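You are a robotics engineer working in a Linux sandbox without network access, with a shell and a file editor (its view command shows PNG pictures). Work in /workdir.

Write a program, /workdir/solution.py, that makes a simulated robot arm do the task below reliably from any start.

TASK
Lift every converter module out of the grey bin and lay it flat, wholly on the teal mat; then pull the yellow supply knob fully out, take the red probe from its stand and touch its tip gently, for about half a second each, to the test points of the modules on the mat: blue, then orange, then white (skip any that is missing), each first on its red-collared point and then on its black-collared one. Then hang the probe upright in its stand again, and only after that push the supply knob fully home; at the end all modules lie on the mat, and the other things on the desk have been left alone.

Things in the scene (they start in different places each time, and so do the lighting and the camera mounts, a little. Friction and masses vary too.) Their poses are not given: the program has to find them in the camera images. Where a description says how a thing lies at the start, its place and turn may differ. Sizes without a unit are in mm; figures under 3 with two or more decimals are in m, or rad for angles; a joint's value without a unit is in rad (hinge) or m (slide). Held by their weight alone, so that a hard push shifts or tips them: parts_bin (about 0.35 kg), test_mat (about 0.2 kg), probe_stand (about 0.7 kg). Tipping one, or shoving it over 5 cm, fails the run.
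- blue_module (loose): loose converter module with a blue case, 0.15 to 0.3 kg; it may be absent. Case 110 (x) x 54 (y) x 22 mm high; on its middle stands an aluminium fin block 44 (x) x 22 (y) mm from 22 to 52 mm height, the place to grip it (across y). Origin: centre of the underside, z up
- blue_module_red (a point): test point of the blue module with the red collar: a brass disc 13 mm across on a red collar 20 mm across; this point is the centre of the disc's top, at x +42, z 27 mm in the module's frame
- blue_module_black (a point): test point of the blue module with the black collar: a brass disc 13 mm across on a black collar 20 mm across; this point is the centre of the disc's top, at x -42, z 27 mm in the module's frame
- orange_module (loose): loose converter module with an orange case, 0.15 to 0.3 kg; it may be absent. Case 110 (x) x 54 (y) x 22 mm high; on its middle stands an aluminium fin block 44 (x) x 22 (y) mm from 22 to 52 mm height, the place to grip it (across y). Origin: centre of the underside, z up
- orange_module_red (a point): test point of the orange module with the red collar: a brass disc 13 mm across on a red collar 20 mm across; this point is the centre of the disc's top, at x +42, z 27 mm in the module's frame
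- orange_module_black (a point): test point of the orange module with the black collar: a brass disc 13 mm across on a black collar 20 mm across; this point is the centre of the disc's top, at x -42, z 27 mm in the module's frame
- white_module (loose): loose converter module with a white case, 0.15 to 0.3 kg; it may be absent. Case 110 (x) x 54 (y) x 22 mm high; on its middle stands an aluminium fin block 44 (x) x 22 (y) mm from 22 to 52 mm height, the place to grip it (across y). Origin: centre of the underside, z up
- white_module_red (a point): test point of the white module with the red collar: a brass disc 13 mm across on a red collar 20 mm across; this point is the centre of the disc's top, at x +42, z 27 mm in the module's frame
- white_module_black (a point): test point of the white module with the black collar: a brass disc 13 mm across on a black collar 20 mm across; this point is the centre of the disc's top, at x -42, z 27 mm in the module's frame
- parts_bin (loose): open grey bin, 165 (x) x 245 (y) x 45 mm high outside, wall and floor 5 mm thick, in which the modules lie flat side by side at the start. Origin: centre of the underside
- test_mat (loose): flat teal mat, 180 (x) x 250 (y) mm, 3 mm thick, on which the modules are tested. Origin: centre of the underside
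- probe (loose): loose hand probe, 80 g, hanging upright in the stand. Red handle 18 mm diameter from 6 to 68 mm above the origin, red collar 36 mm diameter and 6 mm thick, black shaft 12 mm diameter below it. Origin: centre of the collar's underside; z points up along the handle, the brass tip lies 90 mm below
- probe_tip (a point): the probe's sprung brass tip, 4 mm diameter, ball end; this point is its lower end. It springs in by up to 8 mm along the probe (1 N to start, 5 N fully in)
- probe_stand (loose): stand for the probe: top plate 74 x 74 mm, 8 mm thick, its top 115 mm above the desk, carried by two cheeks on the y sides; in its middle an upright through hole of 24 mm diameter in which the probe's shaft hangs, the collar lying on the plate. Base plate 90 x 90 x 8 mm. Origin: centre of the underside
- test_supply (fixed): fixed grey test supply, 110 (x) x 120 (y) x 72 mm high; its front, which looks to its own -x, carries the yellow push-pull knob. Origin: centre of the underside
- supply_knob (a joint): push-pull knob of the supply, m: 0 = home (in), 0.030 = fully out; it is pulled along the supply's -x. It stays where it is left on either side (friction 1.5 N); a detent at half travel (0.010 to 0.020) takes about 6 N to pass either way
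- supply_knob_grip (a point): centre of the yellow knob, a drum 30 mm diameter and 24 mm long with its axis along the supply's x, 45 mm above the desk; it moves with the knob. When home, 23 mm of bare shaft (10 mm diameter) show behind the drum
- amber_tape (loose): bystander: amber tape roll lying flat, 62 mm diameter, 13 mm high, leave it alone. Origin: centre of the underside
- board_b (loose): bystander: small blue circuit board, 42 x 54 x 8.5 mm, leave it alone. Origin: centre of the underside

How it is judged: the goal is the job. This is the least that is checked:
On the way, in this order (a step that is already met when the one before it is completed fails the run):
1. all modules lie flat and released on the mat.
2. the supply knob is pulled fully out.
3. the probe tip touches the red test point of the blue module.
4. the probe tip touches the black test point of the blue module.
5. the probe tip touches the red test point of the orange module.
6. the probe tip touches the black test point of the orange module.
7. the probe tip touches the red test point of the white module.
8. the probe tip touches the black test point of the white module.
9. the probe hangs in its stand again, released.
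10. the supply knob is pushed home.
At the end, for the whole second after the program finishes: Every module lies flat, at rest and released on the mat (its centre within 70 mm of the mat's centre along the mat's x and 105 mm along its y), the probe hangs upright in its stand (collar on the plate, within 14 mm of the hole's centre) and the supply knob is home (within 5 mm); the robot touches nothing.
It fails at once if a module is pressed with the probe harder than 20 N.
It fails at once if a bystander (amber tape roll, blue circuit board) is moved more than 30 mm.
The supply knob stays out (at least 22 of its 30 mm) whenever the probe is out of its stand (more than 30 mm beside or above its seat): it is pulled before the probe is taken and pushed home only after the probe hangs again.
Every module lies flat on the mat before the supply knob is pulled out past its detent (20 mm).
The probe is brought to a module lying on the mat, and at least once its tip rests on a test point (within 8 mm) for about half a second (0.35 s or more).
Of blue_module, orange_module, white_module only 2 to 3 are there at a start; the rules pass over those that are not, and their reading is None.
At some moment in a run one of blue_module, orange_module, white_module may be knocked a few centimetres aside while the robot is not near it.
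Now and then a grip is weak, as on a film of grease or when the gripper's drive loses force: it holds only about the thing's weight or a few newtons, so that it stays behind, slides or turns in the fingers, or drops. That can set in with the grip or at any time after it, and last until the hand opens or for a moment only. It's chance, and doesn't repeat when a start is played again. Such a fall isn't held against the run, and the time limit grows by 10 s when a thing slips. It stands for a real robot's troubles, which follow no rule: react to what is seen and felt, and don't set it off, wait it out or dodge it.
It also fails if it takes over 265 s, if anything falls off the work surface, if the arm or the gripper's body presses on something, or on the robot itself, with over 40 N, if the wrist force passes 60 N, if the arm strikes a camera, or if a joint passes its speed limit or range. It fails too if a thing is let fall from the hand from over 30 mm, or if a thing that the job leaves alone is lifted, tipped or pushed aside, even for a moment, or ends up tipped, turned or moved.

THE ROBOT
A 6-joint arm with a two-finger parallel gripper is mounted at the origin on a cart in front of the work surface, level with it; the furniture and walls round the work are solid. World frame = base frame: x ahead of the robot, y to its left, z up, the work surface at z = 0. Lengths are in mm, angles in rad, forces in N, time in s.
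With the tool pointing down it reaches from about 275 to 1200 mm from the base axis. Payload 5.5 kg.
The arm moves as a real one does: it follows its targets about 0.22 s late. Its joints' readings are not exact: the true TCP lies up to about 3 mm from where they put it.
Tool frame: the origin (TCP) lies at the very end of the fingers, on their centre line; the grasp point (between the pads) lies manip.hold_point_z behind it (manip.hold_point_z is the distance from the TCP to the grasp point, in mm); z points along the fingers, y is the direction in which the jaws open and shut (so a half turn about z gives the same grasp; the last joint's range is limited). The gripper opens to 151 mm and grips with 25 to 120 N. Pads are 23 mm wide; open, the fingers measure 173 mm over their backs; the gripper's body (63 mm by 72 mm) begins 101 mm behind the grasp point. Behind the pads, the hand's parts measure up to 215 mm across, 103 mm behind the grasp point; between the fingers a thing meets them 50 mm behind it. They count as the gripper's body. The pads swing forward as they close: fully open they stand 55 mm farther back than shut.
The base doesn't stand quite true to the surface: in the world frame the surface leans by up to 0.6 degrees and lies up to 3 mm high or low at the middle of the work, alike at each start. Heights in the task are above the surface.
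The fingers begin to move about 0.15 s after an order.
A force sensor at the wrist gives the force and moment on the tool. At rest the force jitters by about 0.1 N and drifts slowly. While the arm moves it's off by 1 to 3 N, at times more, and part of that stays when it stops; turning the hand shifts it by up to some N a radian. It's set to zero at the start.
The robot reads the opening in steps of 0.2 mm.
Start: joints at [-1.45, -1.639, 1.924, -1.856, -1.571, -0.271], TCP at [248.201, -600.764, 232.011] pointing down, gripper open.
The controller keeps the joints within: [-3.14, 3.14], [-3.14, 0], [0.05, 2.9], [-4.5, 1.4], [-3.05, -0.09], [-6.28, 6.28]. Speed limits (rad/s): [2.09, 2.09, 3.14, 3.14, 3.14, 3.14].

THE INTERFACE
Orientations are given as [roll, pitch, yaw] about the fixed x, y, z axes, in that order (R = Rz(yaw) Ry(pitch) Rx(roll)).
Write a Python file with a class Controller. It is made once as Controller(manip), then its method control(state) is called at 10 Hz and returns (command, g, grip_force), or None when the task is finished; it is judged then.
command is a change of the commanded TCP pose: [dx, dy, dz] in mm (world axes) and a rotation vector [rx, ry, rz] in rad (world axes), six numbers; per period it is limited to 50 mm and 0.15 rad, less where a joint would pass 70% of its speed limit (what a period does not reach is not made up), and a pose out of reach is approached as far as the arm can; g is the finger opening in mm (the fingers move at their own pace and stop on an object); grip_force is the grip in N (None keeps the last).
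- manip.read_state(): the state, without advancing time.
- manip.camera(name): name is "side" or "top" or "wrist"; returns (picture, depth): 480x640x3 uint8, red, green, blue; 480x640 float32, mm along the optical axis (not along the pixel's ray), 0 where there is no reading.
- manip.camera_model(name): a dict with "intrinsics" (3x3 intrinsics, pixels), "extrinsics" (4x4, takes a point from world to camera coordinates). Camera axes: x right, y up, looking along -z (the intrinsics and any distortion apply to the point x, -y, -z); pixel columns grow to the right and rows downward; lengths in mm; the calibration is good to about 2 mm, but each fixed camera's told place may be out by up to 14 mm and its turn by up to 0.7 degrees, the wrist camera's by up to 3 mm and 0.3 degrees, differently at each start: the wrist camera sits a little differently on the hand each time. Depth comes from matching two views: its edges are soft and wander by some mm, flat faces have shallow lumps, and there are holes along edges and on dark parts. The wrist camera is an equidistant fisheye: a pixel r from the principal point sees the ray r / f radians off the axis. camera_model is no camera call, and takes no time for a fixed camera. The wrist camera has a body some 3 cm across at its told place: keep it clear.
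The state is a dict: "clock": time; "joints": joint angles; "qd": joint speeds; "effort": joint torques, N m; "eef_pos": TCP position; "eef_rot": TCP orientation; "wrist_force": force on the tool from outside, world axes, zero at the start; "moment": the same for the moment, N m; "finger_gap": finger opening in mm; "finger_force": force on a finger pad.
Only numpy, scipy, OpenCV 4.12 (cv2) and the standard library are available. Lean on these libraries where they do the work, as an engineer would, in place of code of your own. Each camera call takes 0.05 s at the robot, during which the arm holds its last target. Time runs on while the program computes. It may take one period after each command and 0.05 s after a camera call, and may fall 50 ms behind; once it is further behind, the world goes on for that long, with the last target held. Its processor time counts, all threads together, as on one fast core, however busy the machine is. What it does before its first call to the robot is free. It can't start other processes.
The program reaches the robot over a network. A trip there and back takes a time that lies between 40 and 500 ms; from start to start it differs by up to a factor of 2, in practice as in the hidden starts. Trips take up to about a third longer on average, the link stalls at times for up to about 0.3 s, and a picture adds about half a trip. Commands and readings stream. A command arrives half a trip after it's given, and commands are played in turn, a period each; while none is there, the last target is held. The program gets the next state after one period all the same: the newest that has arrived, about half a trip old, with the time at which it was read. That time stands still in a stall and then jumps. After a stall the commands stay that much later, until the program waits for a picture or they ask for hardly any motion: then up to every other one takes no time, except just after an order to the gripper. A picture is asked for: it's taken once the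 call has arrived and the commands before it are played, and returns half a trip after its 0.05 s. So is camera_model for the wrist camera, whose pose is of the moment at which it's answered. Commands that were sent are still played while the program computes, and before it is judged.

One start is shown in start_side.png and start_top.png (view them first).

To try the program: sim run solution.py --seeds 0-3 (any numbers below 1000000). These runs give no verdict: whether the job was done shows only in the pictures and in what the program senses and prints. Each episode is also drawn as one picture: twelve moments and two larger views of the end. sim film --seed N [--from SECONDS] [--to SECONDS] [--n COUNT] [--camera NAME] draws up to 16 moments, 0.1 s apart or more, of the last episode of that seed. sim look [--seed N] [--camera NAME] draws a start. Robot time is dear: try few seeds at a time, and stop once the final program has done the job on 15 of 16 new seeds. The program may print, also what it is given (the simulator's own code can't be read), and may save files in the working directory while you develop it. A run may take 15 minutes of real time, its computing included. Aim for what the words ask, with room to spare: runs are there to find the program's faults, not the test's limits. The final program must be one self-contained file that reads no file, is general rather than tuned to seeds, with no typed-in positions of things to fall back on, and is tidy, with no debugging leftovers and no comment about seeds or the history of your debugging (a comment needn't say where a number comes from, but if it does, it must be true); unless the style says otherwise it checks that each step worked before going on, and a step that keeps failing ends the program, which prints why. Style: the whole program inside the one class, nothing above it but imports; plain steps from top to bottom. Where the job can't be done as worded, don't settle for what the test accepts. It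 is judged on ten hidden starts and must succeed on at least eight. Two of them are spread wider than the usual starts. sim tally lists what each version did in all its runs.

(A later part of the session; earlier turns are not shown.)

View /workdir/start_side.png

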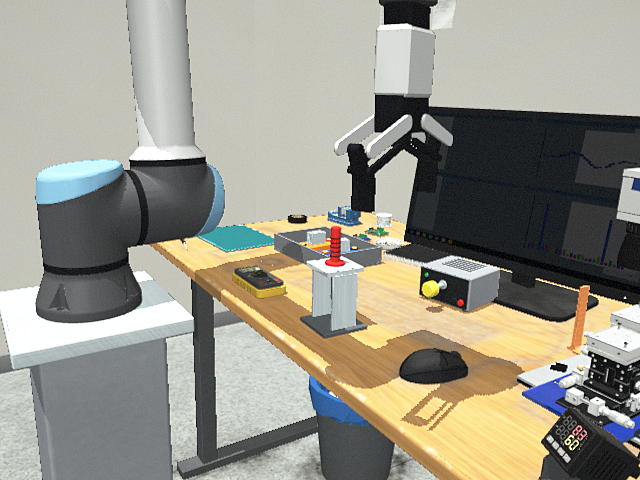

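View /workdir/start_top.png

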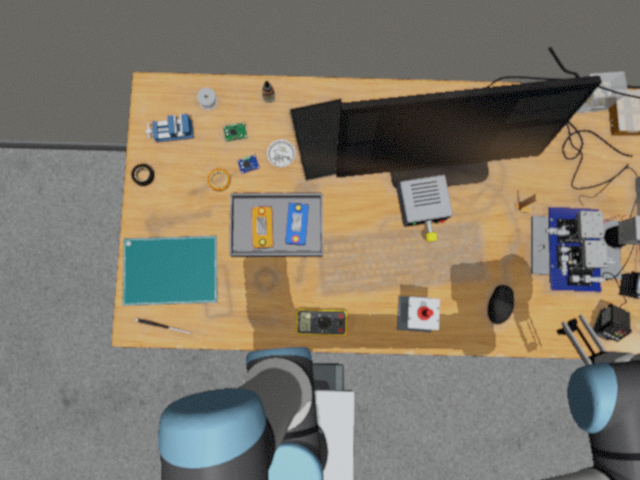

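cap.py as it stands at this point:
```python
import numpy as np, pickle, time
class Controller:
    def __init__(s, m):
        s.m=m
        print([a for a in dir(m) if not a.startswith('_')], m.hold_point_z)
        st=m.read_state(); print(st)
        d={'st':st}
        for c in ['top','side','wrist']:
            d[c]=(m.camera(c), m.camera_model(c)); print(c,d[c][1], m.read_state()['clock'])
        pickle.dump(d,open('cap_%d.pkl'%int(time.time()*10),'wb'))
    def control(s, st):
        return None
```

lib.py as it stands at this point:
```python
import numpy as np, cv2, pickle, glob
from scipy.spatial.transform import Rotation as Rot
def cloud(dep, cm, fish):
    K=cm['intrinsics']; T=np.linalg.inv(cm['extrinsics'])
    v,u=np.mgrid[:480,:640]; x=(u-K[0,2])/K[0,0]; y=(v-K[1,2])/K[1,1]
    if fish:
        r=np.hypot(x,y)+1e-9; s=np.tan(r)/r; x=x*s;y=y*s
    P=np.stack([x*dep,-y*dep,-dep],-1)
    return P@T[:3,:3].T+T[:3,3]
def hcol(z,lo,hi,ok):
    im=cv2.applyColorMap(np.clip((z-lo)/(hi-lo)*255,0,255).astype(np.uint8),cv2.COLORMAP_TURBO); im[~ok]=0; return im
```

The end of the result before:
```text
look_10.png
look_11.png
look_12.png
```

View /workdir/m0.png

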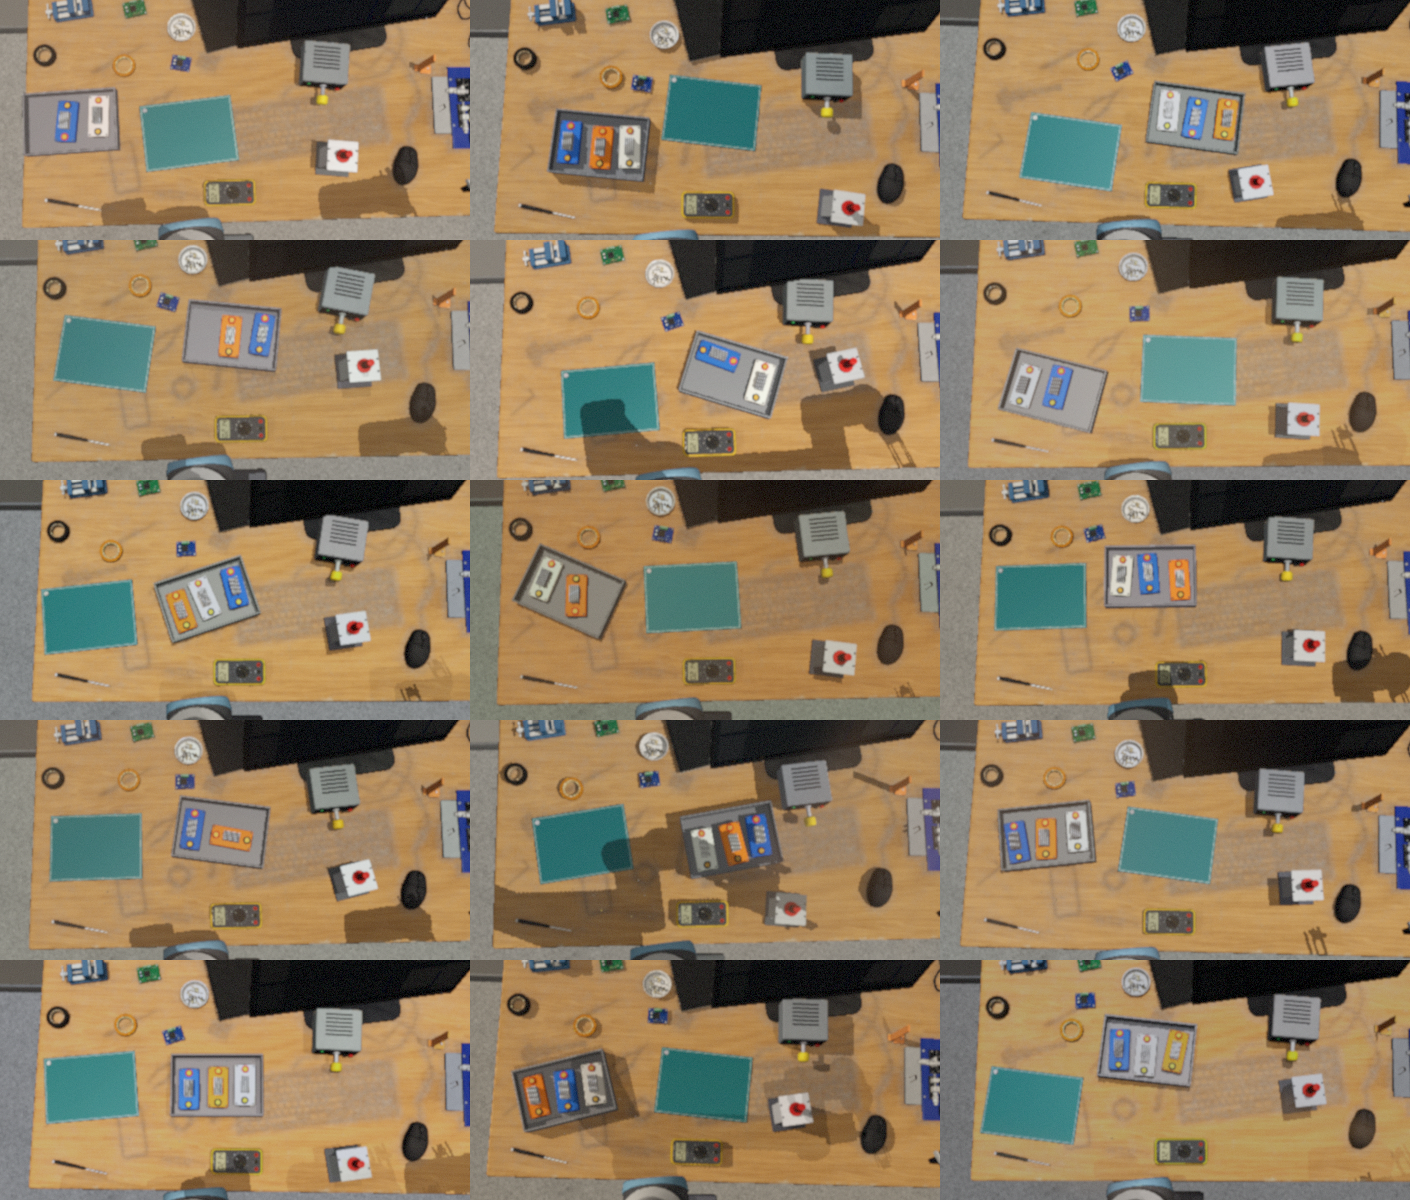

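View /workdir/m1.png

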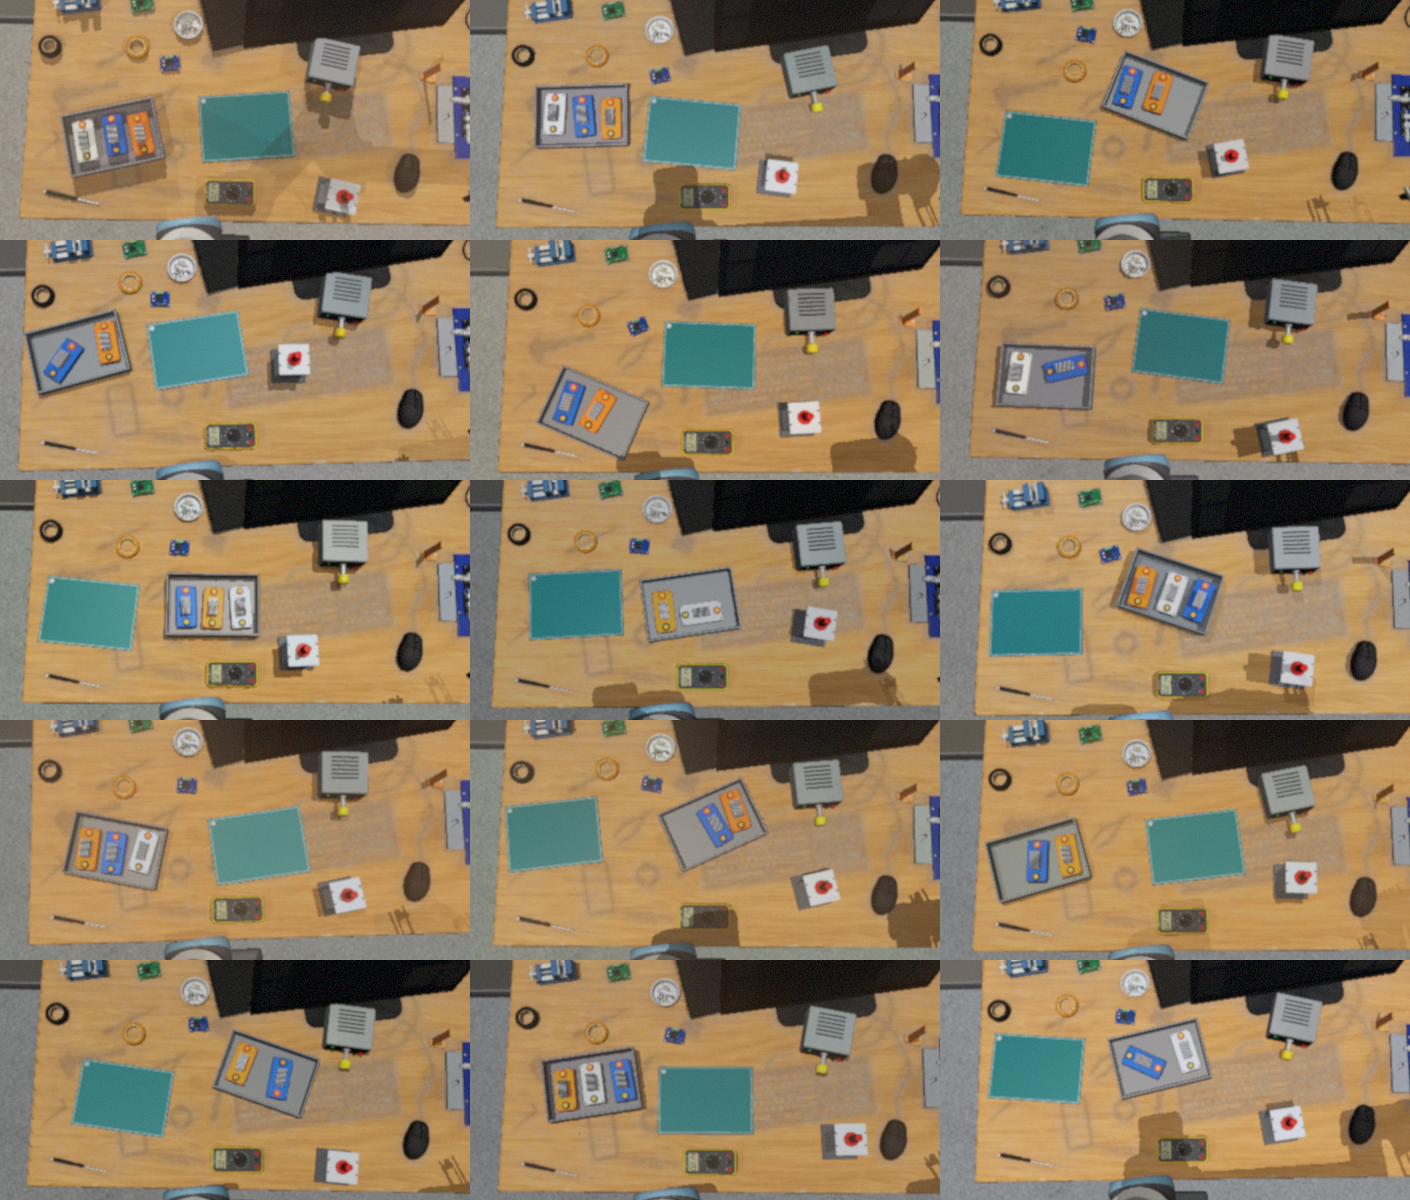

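```bash
cd /workdir; mkdir -p d; mv cap_*.pkl d/; cat > cap.py <<'E'
import numpy as np, pickle, time
class Controller:
    def __init__(s, m):
        d={'top':(m.camera('top'), m.camera_model('top'))}
        pickle.dump(d,open('d/cap_%d.pkl'%int(d['top'][0][0].sum()),'wb'))
    def control(s, st):
        return None
E
sim run cap.py --seeds 10-25 | grep -c ran
cat >> lib.py <<'E'
def ortho(im,dep,cm,fish,x0,y0,nx,ny,res):
    P=cloud(dep,cm,fish); ok=dep>0
    i=np.round((P[...,1]-y0)/res).astype(int); j=np.round((P[...,0]-x0)/res).astype(int)
    ok&=(i>=0)&(i<ny)&(j>=0)&(j<nx)
    o=np.argsort(P[...,2][ok]); H=np.full((ny,nx),-99.,np.float32); C=np.zeros((ny,nx,3),np.uint8)
    H[i[ok][o],j[ok][o]]=P[...,2][ok][o]; C[i[ok][o],j[ok][o]]=im[ok][o]
    return H,C
E
python3 -c "
from lib import *
o=[]
for f in sorted(glob.glob('d/cap_*.pkl'))[:6]:
    (im,dep),cm=pickle.load(open(f,'rb'))['top']
    H,C=ortho(im,dep,cm,0,250,-700,160,320,4)
    o.append(np.hstack([C[...,::-1].transpose(1,0,2),hcol(H,-20,130,H>-99).transpose(1,0,2)])[::-1,::-1])
P=cloud(dep,cm,0)
for z in range(50,500,50):
  m=(abs(P[...,2]-z)<10)&(dep>0)&(P[...,0]>700)&(P[...,0]<1000)
  print(z,[np.round(np.percentile(P[m&(abs(P[...,1]-y)<30)][:,0],10)) if (m&(abs(P[...,1]-y)<30)).any() else None for y in (0,-100,-200,-300,-400,-500)])
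cv2.imwrite('m.png',cv2.resize(np.vstack(o[:4]),None,fx=2,fy=2,interpolation=0))
"
```

View /workdir/m.png

```text
16
50 [None, np.float64(728.0), np.float64(701.0), np.float64(709.0), np.float64(703.0), np.float64(737.0)]
100 [None, np.float64(705.0), np.float64(702.0), np.float64(713.0), np.float64(730.0), np.float64(738.0)]
150 [None, np.float64(700.0), np.float64(709.0), np.float64(723.0), np.float64(743.0), np.float64(753.0)]
200 [None, np.float64(705.0), np.float64(719.0), np.float64(733.0), np.float64(749.0), np.float64(761.0)]
250 [None, np.float64(718.0), np.float64(731.0), np.float64(744.0), np.float64(757.0), np.float64(767.0)]
300 [None, np.float64(728.0), np.float64(737.0), np.float64(751.0), np.float64(766.0), np.float64(779.0)]
350 [None, np.float64(736.0), np.float64(747.0), np.float64(759.0), np.float64(776.0), np.float64(789.0)]
400 [None, None, None, None, None, None]
450 [None, None, None, None, None, None]
```

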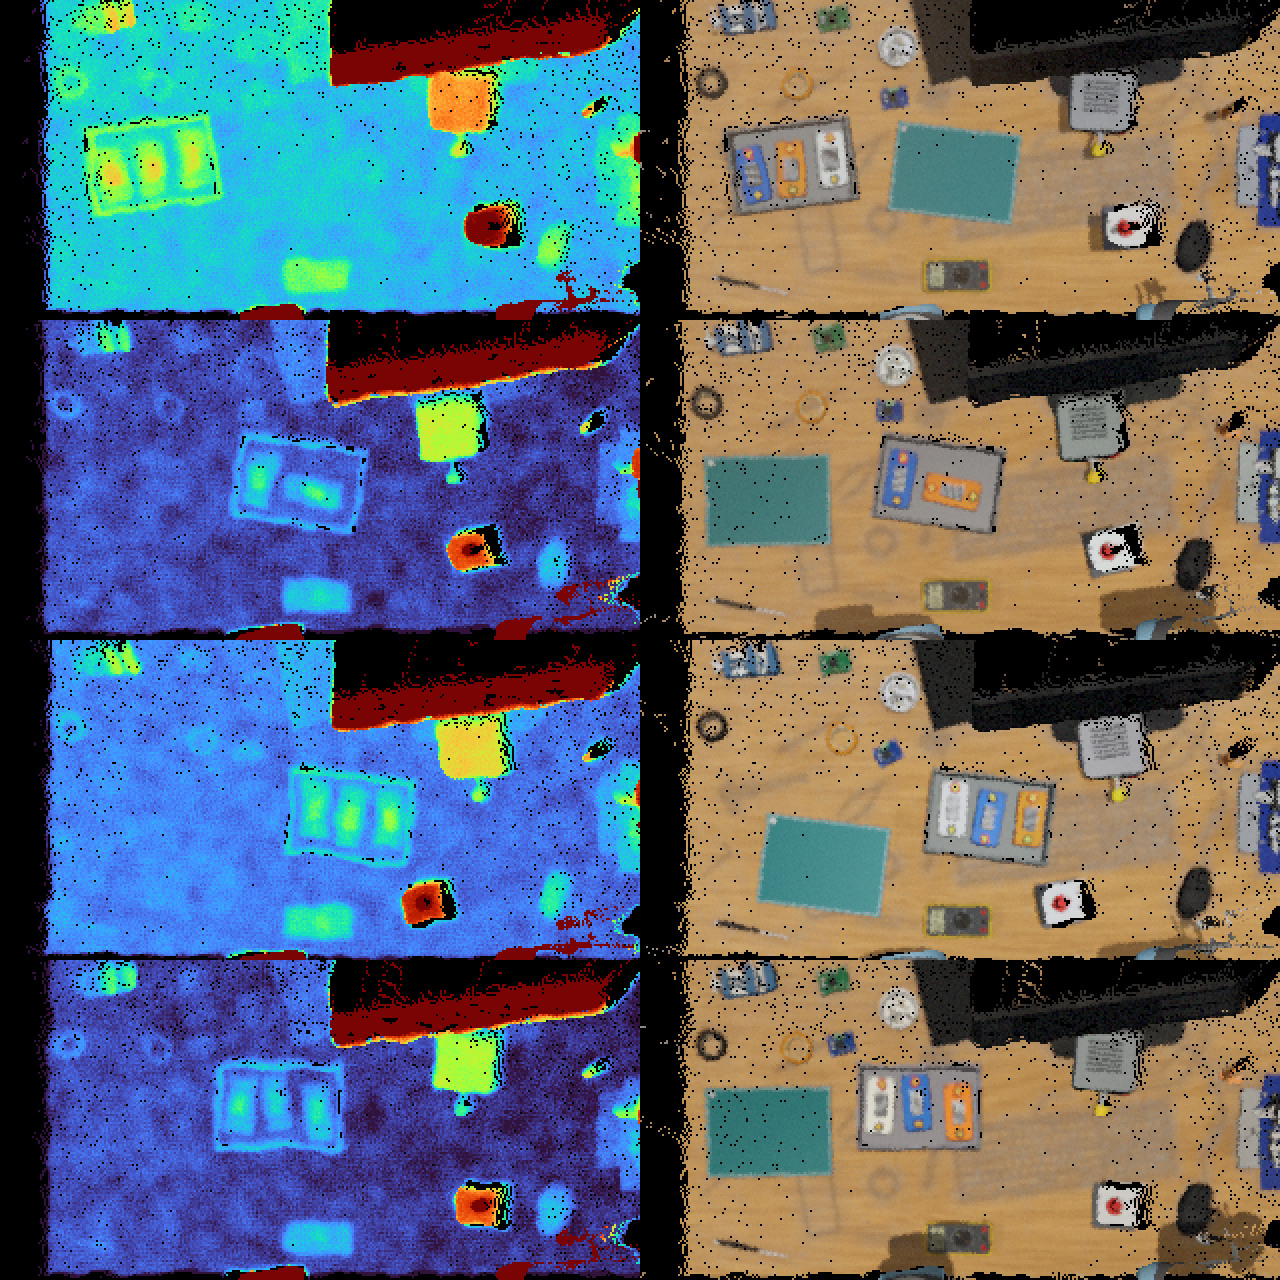

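```bash
cd /workdir; cat > base.py <<'E'
import cv2
import numpy as np
from scipy import ndimage
from scipy.spatial.transform import Rotation
from types import SimpleNamespace

class Base:
    def __init__(self, manip):
        cv2.setNumThreads(1)
        self.manip = manip
        self.opening, self.force = 151.0, 40.0
        self.steps = self.job()
    def control(self, state):
        self.state = state
        return next(self.steps, None)
    @staticmethod
    def down(yaw):
        return Rotation.from_euler("xyz", [np.pi, 0, yaw])
    def send(self, pos, rot):
        d = np.r_[pos - self.pos, (rot * self.rot.inv()).as_rotvec()]
        self.pos, self.rot = np.array(pos, float), rot
        return d, self.opening, self.force
    def wait(self, n):
        for _ in range(n):
            yield self.send(self.pos, self.rot)
    def move(self, pos, rot=None, speed=250.):
        p0, r0 = self.pos, self.rot
        turn = ((rot or r0) * r0.inv()).as_rotvec()
        d=np.linalg.norm(pos - p0); a=np.linalg.norm(turn)
        n = int(np.ceil(10*max(d/speed*1.57, a/1.0*1.57, np.sqrt(d/200), 0.1)))
        for k in range(1, n+1):
            s = 0.5-0.5*np.cos(np.pi*k/n)
            yield self.send(p0+s*(pos-p0), Rotation.from_rotvec(s*turn)*r0)
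    def shot(self, name):
        rgb, depth = self.manip.camera(name)
        cm = self.manip.camera_model(name)
        return rgb, depth, cm
    def top(self, rgb, depth, cm):
        K=cm['intrinsics']; T=np.linalg.inv(cm['extrinsics'])
        v,u=np.mgrid[:480,:640]
        P=np.stack([(u-K[0,2])/K[0,0]*depth,-(v-K[1,2])/K[1,1]*depth,-depth],-1)@T[:3,:3].T+T[:3,3]
        ok=(depth>0)&(P[...,0]>280)&(P[...,0]<850)&(abs(P[...,1])<650)&(P[...,2]>-50)
        p=P[ok][::7]; A=np.c_[p[:,:2],np.ones(len(p))]; c=np.array([0,0,np.median(p[:,2])])
        for tol in (20,10,6,4):
            m=abs(A@c-p[:,2])<tol; c=np.linalg.lstsq(A[m],p[m,2],rcond=None)[0]
        h=P[...,2]-P[...,:2]@c[:2]-c[2]
        hsv=cv2.cvtColor(rgb,cv2.COLOR_RGB2HSV).astype(int); H,S,V=hsv.transpose(2,0,1)
        def blobs(m,k=3):
            m=cv2.morphologyEx(m.astype(np.uint8),cv2.MORPH_CLOSE,np.ones((k,k)))
            l,n=ndimage.label(m); a=np.bincount(l.ravel()); a[0]=0
            return [(l==i)&ok for i in np.argsort(-a)[:8] if a[i]>5]
        mat=blobs(ok&(H>75)&(H<100)&(S>50)&(h<15))[0]
        red=blobs(ok&((H<8)|(H>170))&(S>120)&(h>90)&(h<200))[0]
        yel=blobs(ok&(H>23)&(H<36)&(S>150)&(h>15)&(h<70)&(P[...,1]<-150))[0]
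        for b in blobs(ok&(h>12)&(h<60)&(S<70),5):
            r=cv2.minAreaRect(P[b][:,:2].astype(np.float32))
            if min(r[1])>140 and max(r[1])<300: break
        return dict(mat=P[mat].mean(0)[:2],probe=P[red].mean(0)[:2],knob=P[yel].mean(0)[:2],bin=np.array(r[0]))
E
cat > exp1.py <<'E'
import sys,pickle; sys.path.insert(0,'/workdir')
E
cat base.py >> exp1.py; cat >> exp1.py <<'E'
class Controller(Base):
    def control(s,st):
        r=super().control(st)
        s.log.append((st,s.pos.copy(),s.rot.as_quat(),s.opening))
        return r
    log=[]
    def job(s):
        s.pos=s.state['eef_pos'].copy(); s.rot=Rotation.from_euler('xyz',s.state['eef_rot'])
        t=s.shot('top'); w=s.top(*t); print(w); D={'top':t}
        s.opening=40
        yield from s.move(s.pos+[30,30,40])
        for n,z,dx in (('probe',240,20),('knob',240,30),('knob2',120,10),('bin',240,30),('bin2',150,30),('mat',200,30)):
            if n in('bin','mat'): yield from s.move(np.r_[s.pos[:2],240])
            yield from s.move(np.r_[w[n.strip('2')]+[dx,0],z],s.down(np.pi))
            yield from s.wait(8)
            D[n]=s.shot('wrist')+(s.manip.read_state(),)
        s.opening=0
        yield from s.wait(15)
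        D['shut']=s.shot('wrist')+(s.manip.read_state(),)
        D['log']=s.log
        pickle.dump(D,open('d/w_%d.pkl'%int(t[0].sum()),'wb'))
E
python3 -c "
from lib import *
from base import Base
for f in sorted(glob.glob('d/cap_*.pkl')):
    (im,dep),cm=pickle.load(open(f,'rb'))['top']
    print({k:v.round() for k,v in Base.top(None,im,dep,cm).items()})
"; sim run exp1.py --seeds 21,23,24 || true
```

```text
{'mat': array([541., -53.]), 'probe': array([ 431., -388.]), 'knob': array([ 587., -339.]), 'bin': array([558., 276.])}
{'mat': array([526., 322.]), 'probe': array([ 423., -354.]), 'knob': array([ 571., -330.]), 'bin': array([562., -19.])}
{'mat': array([436., 210.]), 'probe': array([ 361., -260.]), 'knob': array([ 576., -376.]), 'bin': array([ 532., -123.])}
{'mat': array([543., 319.]), 'probe': array([ 394., -370.]), 'knob': array([ 586., -342.]), 'bin': array([595.,  20.])}
{'mat': array([466., 323.]), 'probe': array([ 421., -357.]), 'knob': array([ 567., -342.]), 'bin': array([512.,   4.])}
{'mat': array([549., -82.]), 'probe': array([ 305., -394.]), 'knob': array([ 548., -377.]), 'bin': array([459., 212.])}
{'mat': array([496., -90.]), 'probe': array([ 363., -351.]), 'knob': array([ 573., -366.]), 'bin': array([445., 264.])}
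{'mat': array([516., 319.]), 'probe': array([ 318., -352.]), 'knob': array([ 568., -333.]), 'bin': array([523., -20.])}
{'mat': array([512., 232.]), 'probe': array([ 331., -292.]), 'knob': array([ 557., -375.]), 'bin': array([ 516., -167.])}
{'mat': array([545., 298.]), 'probe': array([ 481., -358.]), 'knob': array([ 591., -323.]), 'bin': array([585., -44.])}
{'mat': array([ 490., -117.]), 'probe': array([ 310., -343.]), 'knob': array([ 568., -322.]), 'bin': array([452., 239.])}
{'mat': array([485.,  41.]), 'probe': array([ 404., -338.]), 'knob': array([ 560., -316.]), 'bin': array([524., 351.])}
{'mat': array([435., 198.]), 'probe': array([ 498., -384.]), 'knob': array([ 580., -316.]), 'bin': array([ 496., -124.])}
{'mat': array([486., 358.]), 'probe': array([ 465., -287.]), 'knob': array([ 549., -342.]), 'bin': array([532.,  55.])}
{'mat': array([501., -95.]), 'probe': array([ 498., -406.]), 'knob': array([ 559., -332.]), 'bin': array([588., 199.])}
{'mat': array([432., 340.]), 'probe': array([ 463., -358.]), 'knob': array([ 561., -341.]), 'bin': array([580.,  37.])}
{'mat': array([504., -21.]), 'probe': array([ 337., -367.]), 'knob': array([ 556., -371.]), 'bin': array([526., 299.])}
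{'mat': array([504., -95.]), 'probe': array([ 431., -314.]), 'knob': array([ 578., -354.]), 'bin': array([481., 274.])}
seed 21: ran (23.17 s, 0.06 s of it while the program computed)
  peaks (forces smoothed over 0.04 s; joint_speed as a share of its limit): {'wrist_N': 1.12, 'joint_speed': 0.37}
  printed:
    {'mat': array([540.79598371, -52.69764226]), 'probe': array([ 431.13454285, -388.1583333 ]), 'knob': array([ 586.73668784, -338.83070806]), 'bin': array([558.16015625, 276.10720825])}
seed 23: ran (23.26 s, 0.08 s of it while the program computed)
  peaks (forces smoothed over 0.04 s; joint_speed as a share of its limit): {'wrist_N': 1.33, 'joint_speed': 0.39}
  printed:
    {'mat': array([503.50327099, -95.27880848]), 'probe': array([ 431.20465231, -314.32696469]), 'knob': array([ 577.89903922, -353.56571604]), 'bin': array([481.37451172, 274.42675781])}
seed 24: ran (21.06 s)
  peaks (forces smoothed over 0.04 s; joint_speed as a share of its limit): {'wrist_N': 1.13, 'joint_speed': 0.39}
  printed:
    {'mat': array([431.75134157, 340.42768212]), 'probe': array([ 462.67845105, -358.07292424]), 'knob': array([ 560.56702115, -340.73209973]), 'bin': array([580.40820312,  36.79673767])}
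seed 21 drawn, picture: /workdir/pics/film_21_21.png
seed 23 drawn, picture: /workdir/pics/film_21_23.png
seed 24 drawn, picture: /workdir/pics/film_21_24.png
3 run
```

```bash
cd /workdir; python3 -c "
from lib import *
np.set_printoptions(suppress=True,precision=2,linewidth=200)
fs=sorted(glob.glob('d/w_*.pkl'))
D=pickle.load(open(fs[0],'rb'))
o=[]
for n in ['probe','knob','knob2','bin','bin2','shut']:
    im,dep,cm,st=D[n];P=cloud(dep,cm,1)
    o.append(np.hstack([im[...,::-1],hcol(P[...,2],-10,130 if n=='probe' else 80,dep>0)]))
cv2.imwrite('m0.png',np.vstack(o[:3]));cv2.imwrite('m1.png',np.vstack(o[3:]))
for st,p,q,g in D['log'][:75]: print(round(st['clock'],2),p,st['eef_pos']-p,st['wrist_force'],st['finger_gap'],abs(st['qd']).max().round(3))
"
```

View /workdir/m0.png

View /workdir/m1.png

```text
0.0 [ 250.22 -598.75  234.69] [-2.01 -2.01 -2.68] [0. 0. 0.] 150.72 0.001
0.27 [ 255.71 -593.26  242.01] [ -7.51  -7.51 -10.  ] [ 0.01 -0.11 -0.02] 150.72 0.001
0.36 [ 263.21 -585.76  252.01] [-14.81 -14.78 -19.81] [-0.27 -0.11 -0.37] 150.72 0.012
0.47 [ 270.71 -578.26  262.01] [-20.93 -20.82 -27.98] [-0.35 -0.68 -0.71] 142.848 0.061
0.57 [ 276.2  -572.77  269.33] [-22.56 -22.48 -30.24] [-0.27 -0.72 -0.02] 128.256 0.122
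0.67 [ 278.21 -570.76  272.01] [-19.49 -19.54 -26.16] [-0.79  0.24 -0.  ] 112.704 0.155
0.77 [ 278.65 -570.29  271.93] [-13.53 -13.8  -17.53] [0.42 0.15 0.12] 93.12 0.161
0.87 [ 279.98 -568.89  271.68] [-9.11 -9.55 -9.51] [ 0.23  0.68 -0.16] 75.264 0.123
0.97 [ 282.17 -566.57  271.28] [-7.4  -7.95 -3.87] [0.51 0.33 0.41] 59.136 0.072
1.07 [ 285.21 -563.36  270.71] [-8.16 -8.75 -0.74] [ 0.35  0.21 -0.05] 43.2 0.1
1.18 [ 289.07 -559.29  270.  ] [-10.13 -10.78   1.  ] [ 0.03  0.35 -0.04] 39.936 0.178
1.27 [ 293.7  -554.4   269.14] [-12.94 -13.73   2.01] [0.09 0.28 0.25] 39.936 0.267
1.37 [ 299.06 -548.74  268.15] [-15.85 -16.79   2.78] [-0.13 -0.27  0.1 ] 39.936 0.353
1.47 [ 305.1  -542.36  267.03] [-18.77 -19.87   3.41] [ 0.29  0.78 -0.46] 39.936 0.46
1.57 [ 311.74 -535.35  265.8 ] [-21.5  -22.78   3.96] [-0.69 -0.61  0.51] 39.936 0.567
1.68 [ 318.93 -527.76  264.47] [-23.58 -25.     4.37] [ 0.31  0.11 -0.25] 39.936 0.674
1.77 [ 326.59 -519.67  263.05] [-26.27 -27.87   4.88] [-0.04  0.28  0.12] 39.936 0.761
1.87 [ 334.64 -511.17  261.56] [-28.25 -30.     5.26] [ 0.82 -0.24 -0.66] 39.936 0.847
1.98 [ 343.   -502.35  260.02] [-29.36 -31.2    5.46] [-0.13 -0.89 -0.85] 39.936 0.93
2.08 [ 351.58 -493.29  258.43] [-30.71 -32.67   5.72] [ 0.11 -0.32  0.03] 39.936 0.996
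2.17 [ 360.29 -484.08  256.82] [-31.73 -33.78   5.91] [ 0.06 -0.24  0.17] 39.936 1.054
2.27 [ 369.05 -474.84  255.19] [-32.44 -34.56   6.05] [ 0.15 -0.69  0.47] 39.936 1.102
2.37 [ 377.76 -465.63  253.58] [-33.52 -35.72   6.26] [-0.38  0.7   0.89] 39.936 1.134
2.48 [ 386.34 -456.58  251.99] [-32.85 -35.03   6.14] [0.32 0.17 0.61] 39.936 1.162
2.58 [ 394.7  -447.75  250.45] [-32.56 -34.74   6.09] [-0.17 -1.14  0.69] 39.936 1.175
2.67 [ 402.75 -439.25  248.96] [-31.94 -34.07   5.95] [ 0.1  -0.22 -0.  ] 39.936 1.175
2.76 [ 410.41 -431.16  247.54] [-32.4  -34.58   6.05] [-0.33  0.7  -1.17] 39.936 1.166
2.88 [ 417.6  -423.57  246.21] [-29.71 -31.73   5.54] [ 0.12 -0.14 -0.96] 39.936 1.138
2.98 [ 424.24 -416.56  244.98] [-28.13 -30.05   5.25] [-0.9  -0.69 -0.21] 39.936 1.102
3.07 [ 430.28 -410.18  243.86] [-26.92 -28.73   5.01] [-0.72  0.68 -0.79] 39.936 1.058
3.17 [ 435.64 -404.52  242.87] [-24.15 -25.77   4.5 ] [ 0.67 -0.27 -0.41] 39.936 0.995
3.27 [ 440.27 -399.63  242.01] [-22.33 -23.83   4.16] [ 0.71  0.16 -0.19] 39.936 0.931
3.37 [ 444.13 -395.56  241.3 ] [-19.69 -20.99   3.67] [ 0.   -0.34 -0.22] 39.936 0.854
3.47 [ 447.17 -392.35  240.73] [-16.85 -17.96   3.14] [0.09 0.65 0.06] 39.936 0.765
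3.58 [ 449.36 -390.03  240.33] [-13.41 -14.29   2.49] [ 0.35  0.23 -0.33] 39.936 0.663
3.67 [ 450.69 -388.63  240.08] [-10.64 -11.33   1.98] [-0.4  -0.35 -0.23] 39.936 0.567
3.77 [ 451.13 -388.16  240.  ] [-7.37 -7.85  1.36] [ 0.36 -0.09 -0.04] 39.936 0.459
3.87 [ 451.13 -388.16  240.  ] [-4.46 -4.74  0.83] [-0.4  -0.15 -0.32] 39.936 0.345
3.97 [ 451.13 -388.16  240.  ] [-2.38 -2.53  0.44] [0.05 0.17 0.61] 39.936 0.227
4.08 [ 451.13 -388.16  240.  ] [-1.05 -1.11  0.2 ] [-0.13 -0.36  0.33] 39.936 0.117
4.17 [ 451.13 -388.16  240.  ] [-0.49 -0.52  0.09] [ 0.11 -0.34  0.12] 39.936 0.058
4.28 [ 451.13 -388.16  240.  ] [-0.21 -0.21  0.03] [ 0.09 -0.34  0.08] 39.936 0.025
4.38 [ 451.13 -388.16  240.  ] [-0.08 -0.09  0.02] [-0.   -0.14  0.22] 39.936 0.011
4.47 [ 451.13 -388.16  240.  ] [-0.04 -0.03  0.  ] [-0.01 -0.37  0.01] 39.936 0.005
4.58 [ 451.13 -388.16  240.  ] [-0.02 -0.02  0.01] [ 0.01 -0.25  0.16] 39.936 0.002
4.67 [ 454.49 -387.16  240.  ] [-3.36 -1.01  0.01] [-0.   -0.24  0.23] 39.936 0.001
4.99 [ 464.28 -384.24  240.  ] [-13.15  -3.92  -0.01] [-0.   -0.17  0.11] 39.936 0.001
5.09 [ 479.71 -379.65  240.  ] [-28.11  -8.37  -0.01] [-0.22 -0.08  0.27] 39.936 0.022
5.19 [ 499.54 -373.74  240.  ] [-45.3  -13.51   0.01] [-0.44 -0.15 -0.5 ] 39.936 0.079
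5.28 [ 522.15 -367.    240.  ] [-61.95 -18.55   0.04] [-0.86 -0.62 -0.43] 39.936 0.15
5.39 [ 545.72 -359.98  240.  ] [-73.25 -22.08   0.08] [-0.96  0.54  0.75] 39.936 0.236
5.48 [ 568.33 -353.25  240.  ] [-81.33 -24.68   0.17] [-0.45  0.95  0.75] 39.936 0.292
5.58 [ 588.16 -347.34  240.  ] [-82.45 -25.2    0.25] [-0.71  0.24  0.08] 39.936 0.317
5.69 [ 603.59 -342.75  240.  ] [-75.37 -23.27   0.33] [-0.19 -0.38  0.56] 39.936 0.333
5.78 [ 613.38 -339.83  240.  ] [-67.14 -20.87   0.35] [ 1.91 -0.92 -0.61] 39.936 0.321
5.89 [ 616.74 -338.83  240.  ] [-46.45 -14.65   0.32] [ 1.16 -0.94 -0.95] 39.936 0.279
5.99 [ 616.74 -338.83  240.  ] [-28.82  -9.24   0.25] [ 0.32 -0.35 -0.37] 39.936 0.221
6.09 [ 616.74 -338.83  240.  ] [-15.54  -5.05   0.21] [0.3  0.66 0.16] 39.936 0.149
6.19 [ 616.74 -338.83  240.  ] [-7.33 -2.38  0.06] [ 0.21  0.72 -0.25] 39.936 0.08
6.28 [ 616.74 -338.83  240.  ] [-3.45 -1.11  0.  ] [ 0.12 -0.03  0.06] 39.936 0.041
6.38 [ 616.74 -338.83  240.  ] [-1.47 -0.46 -0.03] [ 0.11 -0.01 -0.19] 39.936 0.018
6.48 [ 616.74 -338.83  240.  ] [-0.62 -0.19 -0.02] [ 0.04 -0.24  0.07] 39.936 0.008
6.59 [ 616.74 -338.83  240.  ] [-0.24 -0.08 -0.01] [ 0.09 -0.02 -0.17] 39.936 0.003
6.68 [ 616.74 -338.83  240.  ] [-0.1  -0.02  0.  ] [-0.14 -0.21 -0.06] 39.936 0.001
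6.78 [ 615.98 -338.83  235.43] [ 0.72 -0.01  4.57] [-0.25 -0.26 -0.01] 39.936 0.001
7.11 [ 613.81 -338.83  222.43] [ 2.93 -0.01 17.59] [-0.17 -0.23 -0.07] 39.936 0.001
7.22 [ 610.56 -338.83  202.96] [ 6.09 -0.1  36.49] [-0.16  0.14  0.49] 39.936 0.03
7.31 [ 606.74 -338.83  180.  ] [ 9.54 -0.19 56.52] [ 0.63 -0.26  0.44] 39.936 0.102
7.39 [ 602.91 -338.83  157.04] [12.35 -0.22 72.94] [ 0.86 -0.63  1.18] 39.936 0.19
7.51 [ 599.67 -338.83  137.57] [13.16 -0.42 76.57] [ 0.29 -0.32  1.01] 39.936 0.307
7.62 [ 597.5  -338.83  124.57] [12.19 -0.2  71.73] [-0.74  0.16  0.45] 39.936 0.273
7.71 [ 596.74 -338.83  120.  ] [10.74 -0.41 61.97] [ 0.15 -0.35  0.66] 39.936 0.323
7.81 [ 596.74 -338.83  120.  ] [ 7.78 -0.44 43.93] [-0.97  0.34 -0.34] 39.936 0.341
7.92 [ 596.74 -338.83  120.  ] [ 4.51 -0.26 25.3 ] [ 0.6   0.36 -0.44] 39.936 0.285
8.02 [ 596.74 -338.83  120.  ] [ 2.19 -0.04 12.68] [-0.08 -0.46 -0.95] 39.936 0.186
```

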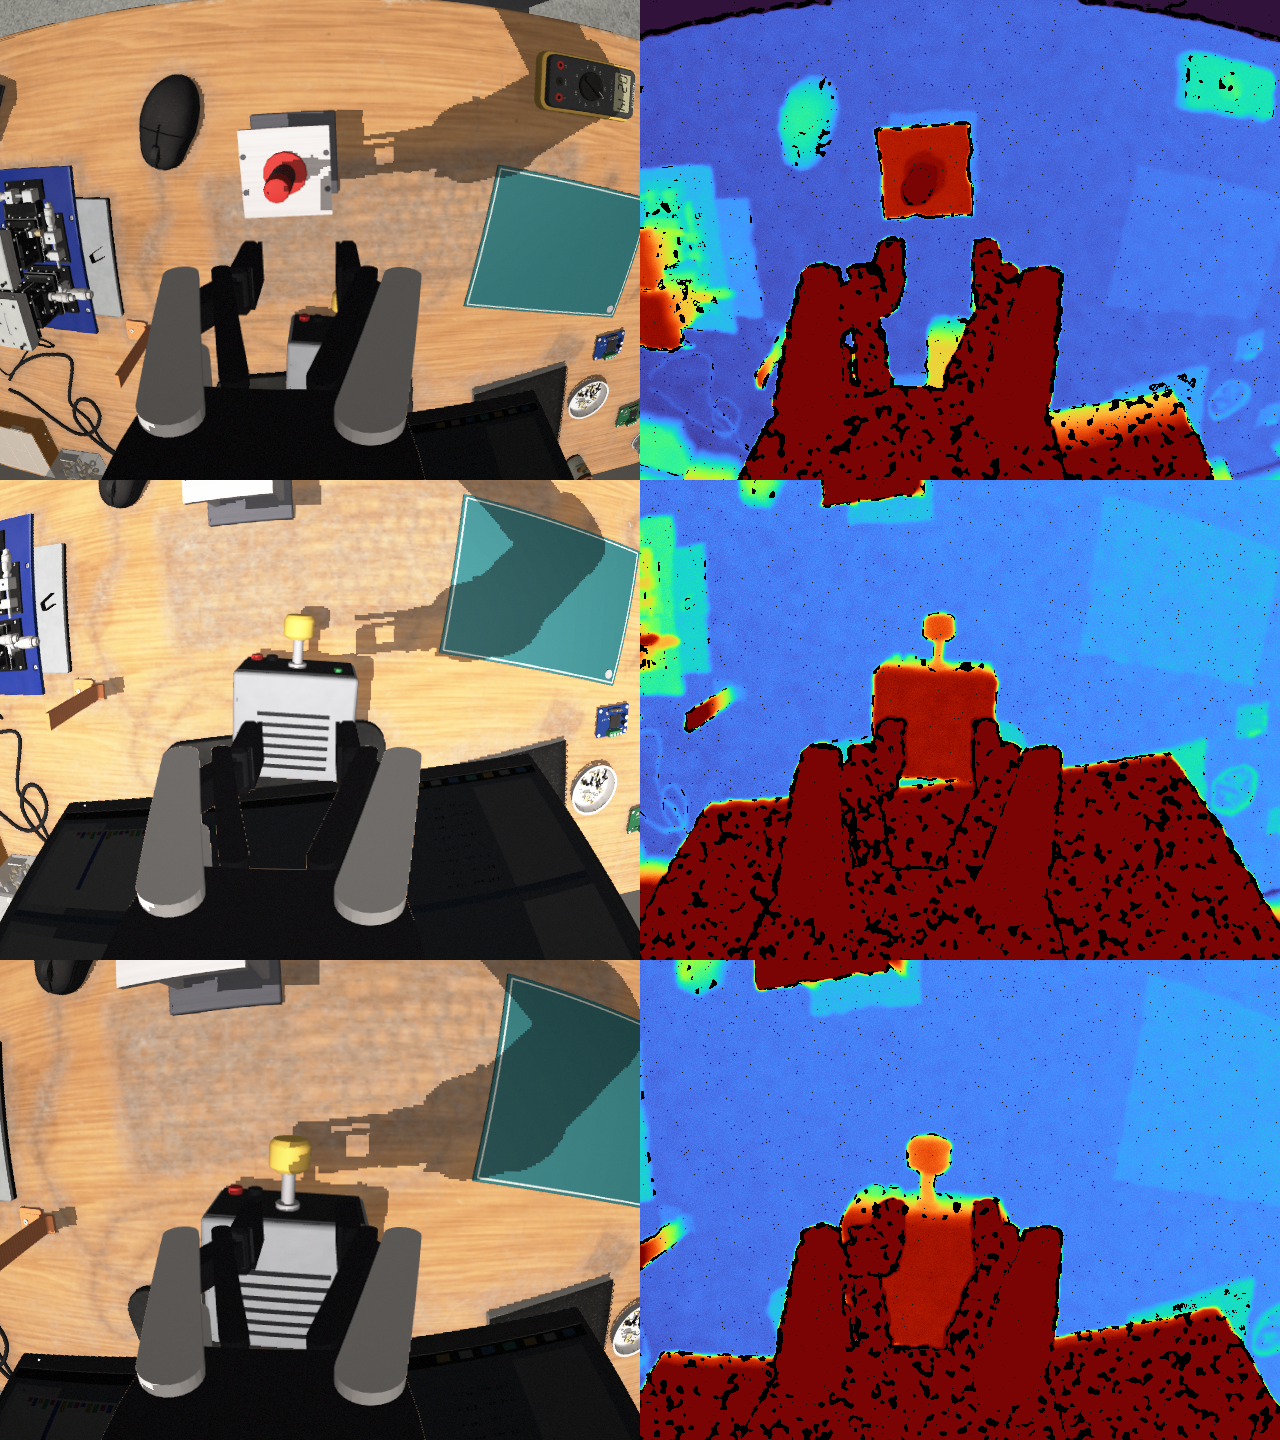

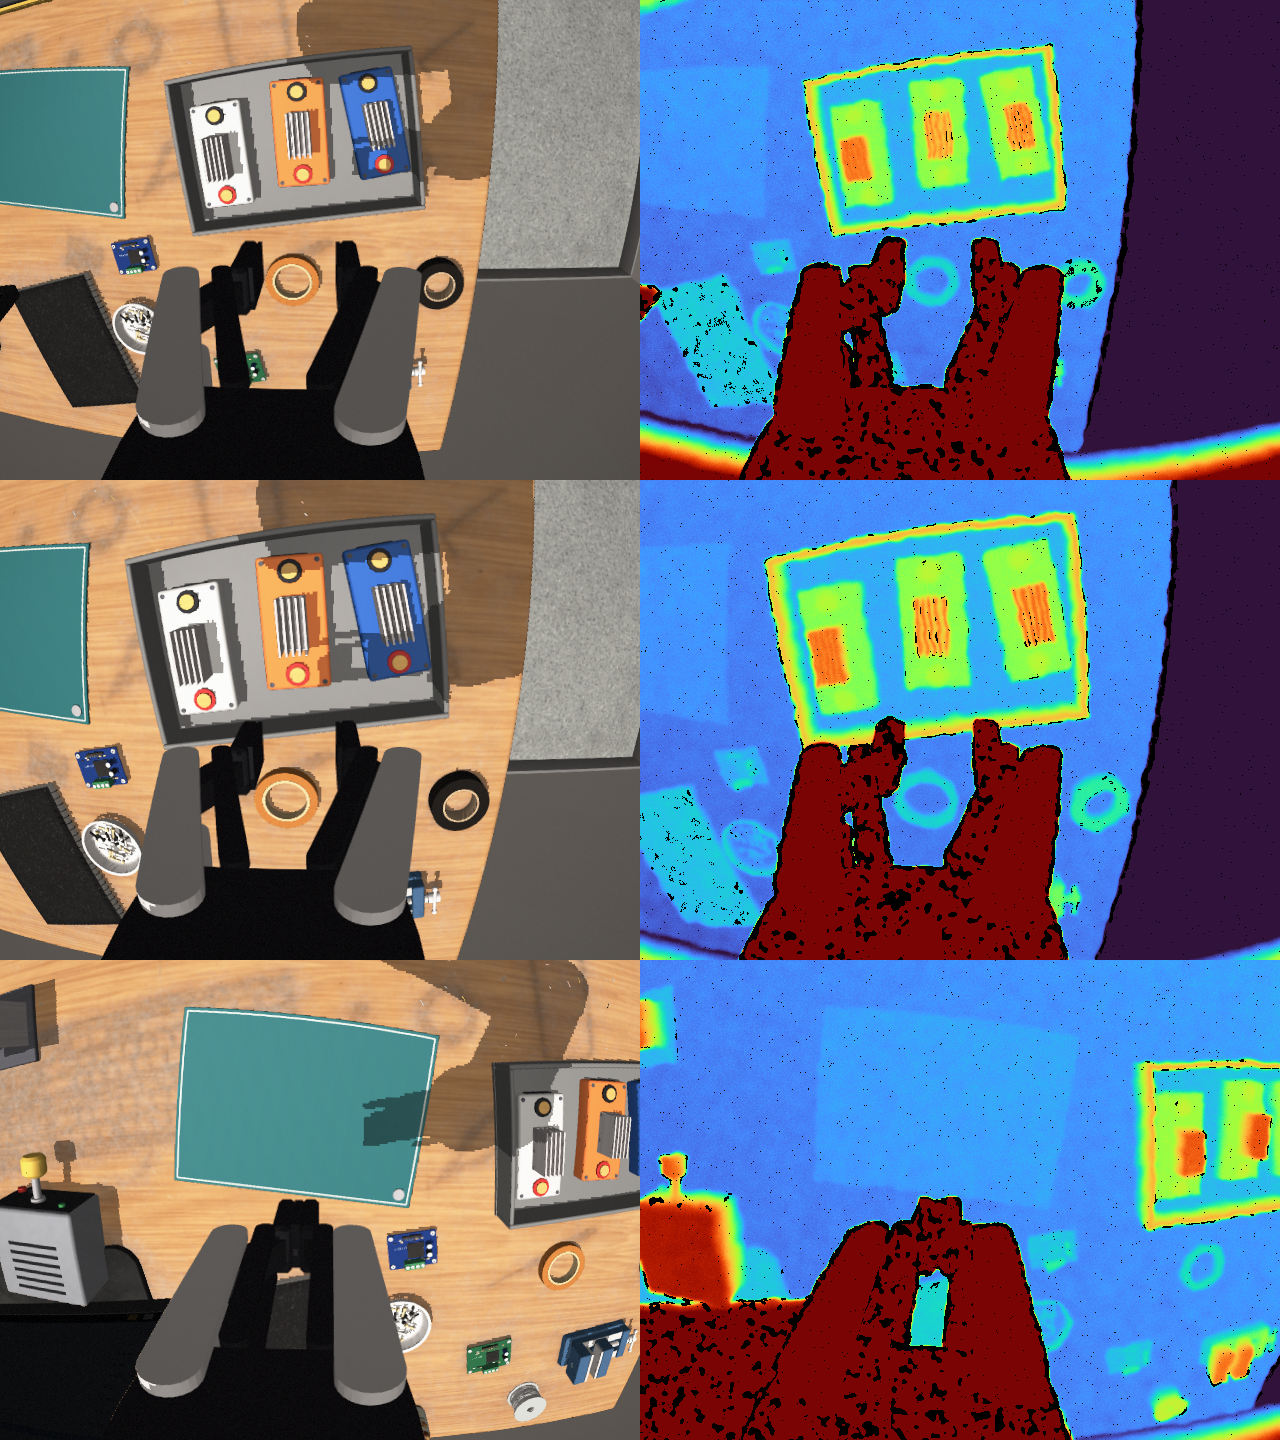

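```bash
cd /workdir; python3 -c "
from lib import *
np.set_printoptions(suppress=True,precision=2,linewidth=200)
for f in sorted(glob.glob('d/w_*.pkl')):
  D=pickle.load(open(f,'rb'));print(f)
  for n in ['probe','knob','knob2','bin','bin2','mat']:
    im,dep,cm,st=D[n];P=cloud(dep,cm,1)
    ok=(dep>0)&(abs(P[...,2])<30); p=P[ok][::7]; A=np.c_[p[:,:2]-[500,0],np.ones(len(p))]; c=np.array([0,0,np.median(p[:,2])])
    for tol in (10,5,3,2,1.5,1.5):
        m=abs(A@c-p[:,2])<tol; c=np.linalg.lstsq(A[m],p[m,2],rcond=None)[0]
    h=P[...,2]-(P[...,:2]-[500,0])@c[:2]-c[2]
    hsv=cv2.cvtColor(im,cv2.COLOR_RGB2HSV)
    y=(hsv[...,0]>22)&(hsv[...,0]<36)&(hsv[...,1]>110)&(h>45)&(h<70)&(P[...,1]<-250)&(dep>0)
    hist=np.bincount(np.round(h[(dep>0)&(h>10)&(h<130)]).astype(int))
    print(n,st['eef_pos'],c*[1000,1000,1],'z under',c@np.r_[st['eef_pos'][:2]-[530,0],1],P[y].mean(0) if y.sum()>50 else '',np.argsort(-hist)[:5])
  # fingers in tool frame
  for n in ['mat','shut']:
    im,dep,cm,st=D[n];P=cloud(dep,cm,1);R=Rot.from_euler('xyz',st['eef_rot']).as_matrix();Q=((P-st['eef_pos'])@R)[(dep>0)&(dep<270)]
    for z in (-5,-15,-30,-45,-60,-80,-100):
        q=Q[abs(Q[:,2]-z)<3]; print(n,z,np.percentile(q[:,1],[1,99]),np.percentile(q[:,0],[50,95])) if len(q) and f.endswith(sorted(glob.glob('d/w_*.pkl'))[0]) else 0
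"
```

```text
d/w_102618443.pkl
probe [ 451.12 -388.16  239.99] [-2.71  7.68  9.06] z under 6.290948666524955  [114  28 115  14  29]
knob [ 616.72 -338.84  239.99] [-5.03  8.12  8.33] z under 5.14363433306897 [ 575.55 -349.53   61.67] [71 72 14 13 21]
knob2 [ 596.73 -338.83  120.  ] [-4.62  8.3   7.56] z under 4.44485948581077 [ 574.02 -352.27   61.83] [ 72  71  73 114  12]
bin [588.16 276.1  240.  ] [-8.74  4.37  5.53] z under 6.226108818807582  [12 27 13 11 26]
bin2 [588.16 276.09 150.  ] [-7.89  4.34  4.93] z under 5.668037920123621  [27 12 26 11 28]
mat [570.79 -52.69 199.99] [-6.27  7.27  6.7 ] z under 6.063536197856326 [ 572.32 -346.15   60.59] [12 72 71 11 27]
mat -5 [-55.4   50.22] [ 6.46 12.72]
mat -15 [-55.07  36.84] [12.85 14.78]
mat -30 [-186.11   54.93] [ 8.42 14.39]
mat -45 [-263.9    57.14] [ 7.74 14.23]
mat -60 [-70.73  53.51] [15.26 20.43]
mat -80 [-55.48  47.98] [15.59 23.04]
mat -100 [-47.81  43.21] [22.27 23.34]
shut -5 [-17.89  51.37] [11.32 13.33]
shut -15 [-63.57  20.61] [13.7  14.65]
shut -30 [-191.02   41.25] [13.46 14.57]
shut -45 [-269.51   17.52] [ 4.69 14.77]
shut -60 [-37.09  37.79] [15.06 20.71]
shut -80 [-35.52  33.89] [21.85 23.44]
shut -100 [-35.17  32.91] [21.95 23.01]
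d/w_95353106.pkl
probe [ 482.68 -358.07  239.99] [-4.28  2.26  1.52] z under 0.9092002229978674 [ 567.13 -363.87   55.31] [ 28  27  29 115  14]
knob [ 590.55 -340.74  239.99] [-4.55  2.38  1.1 ] z under 0.011324101486773763 [ 569.03 -360.41   56.14] [ 72 115  73  27  71]
knob2 [ 570.57 -340.73  120.01] [-4.9   2.31  1.24] z under 0.2517924147739017 [ 567.87 -360.98   55.96] [115 116  72  73 114]
bin [610.41  36.8  239.99] [-9.93  3.15  1.55] z under 0.870076646735999  [27 26 12 13 28]
bin2 [610.41  36.81 150.01] [-8.53  2.29  1.46] z under 0.8534623923216308  [27 26 28 12 11]
mat [461.76 340.43 200.  ] [-4.84  5.64  1.62] z under 3.8719191011546408  [11 12 26 27 25]
d/w_99900050.pkl
probe [ 451.2  -314.33  240.  ] [0.04 6.81 7.85] z under 5.7063681779835 [ 583.69 -343.69   62.03] [115  29  28  14  13]
knob [ 607.89 -353.55  239.98] [-1.82  7.51  7.12] z under 4.317900371231524 [ 584.27 -345.95   61.07] [72 71 73 15 14]
knob2 [ 587.91 -353.56  120.03] [-1.91  7.59  7.11] z under 4.312839140376656 [ 582.98 -343.07   61.24] [ 72 115 114  73  71]
bin [511.37 274.43 239.99] [-5.46  4.09  4.77] z under 5.995380202107216  [27 12 28 13 26]
bin2 [511.36 274.43 150.  ] [-5.05  4.43  4.58] z under 5.893218451772128  [27 12 13 28 26]
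mat [533.5  -95.26 199.99] [-2.49  6.47  6.3 ] z under 5.6730840366027 [ 580.75 -340.3    59.11] [ 72  71 115  27  11]
```

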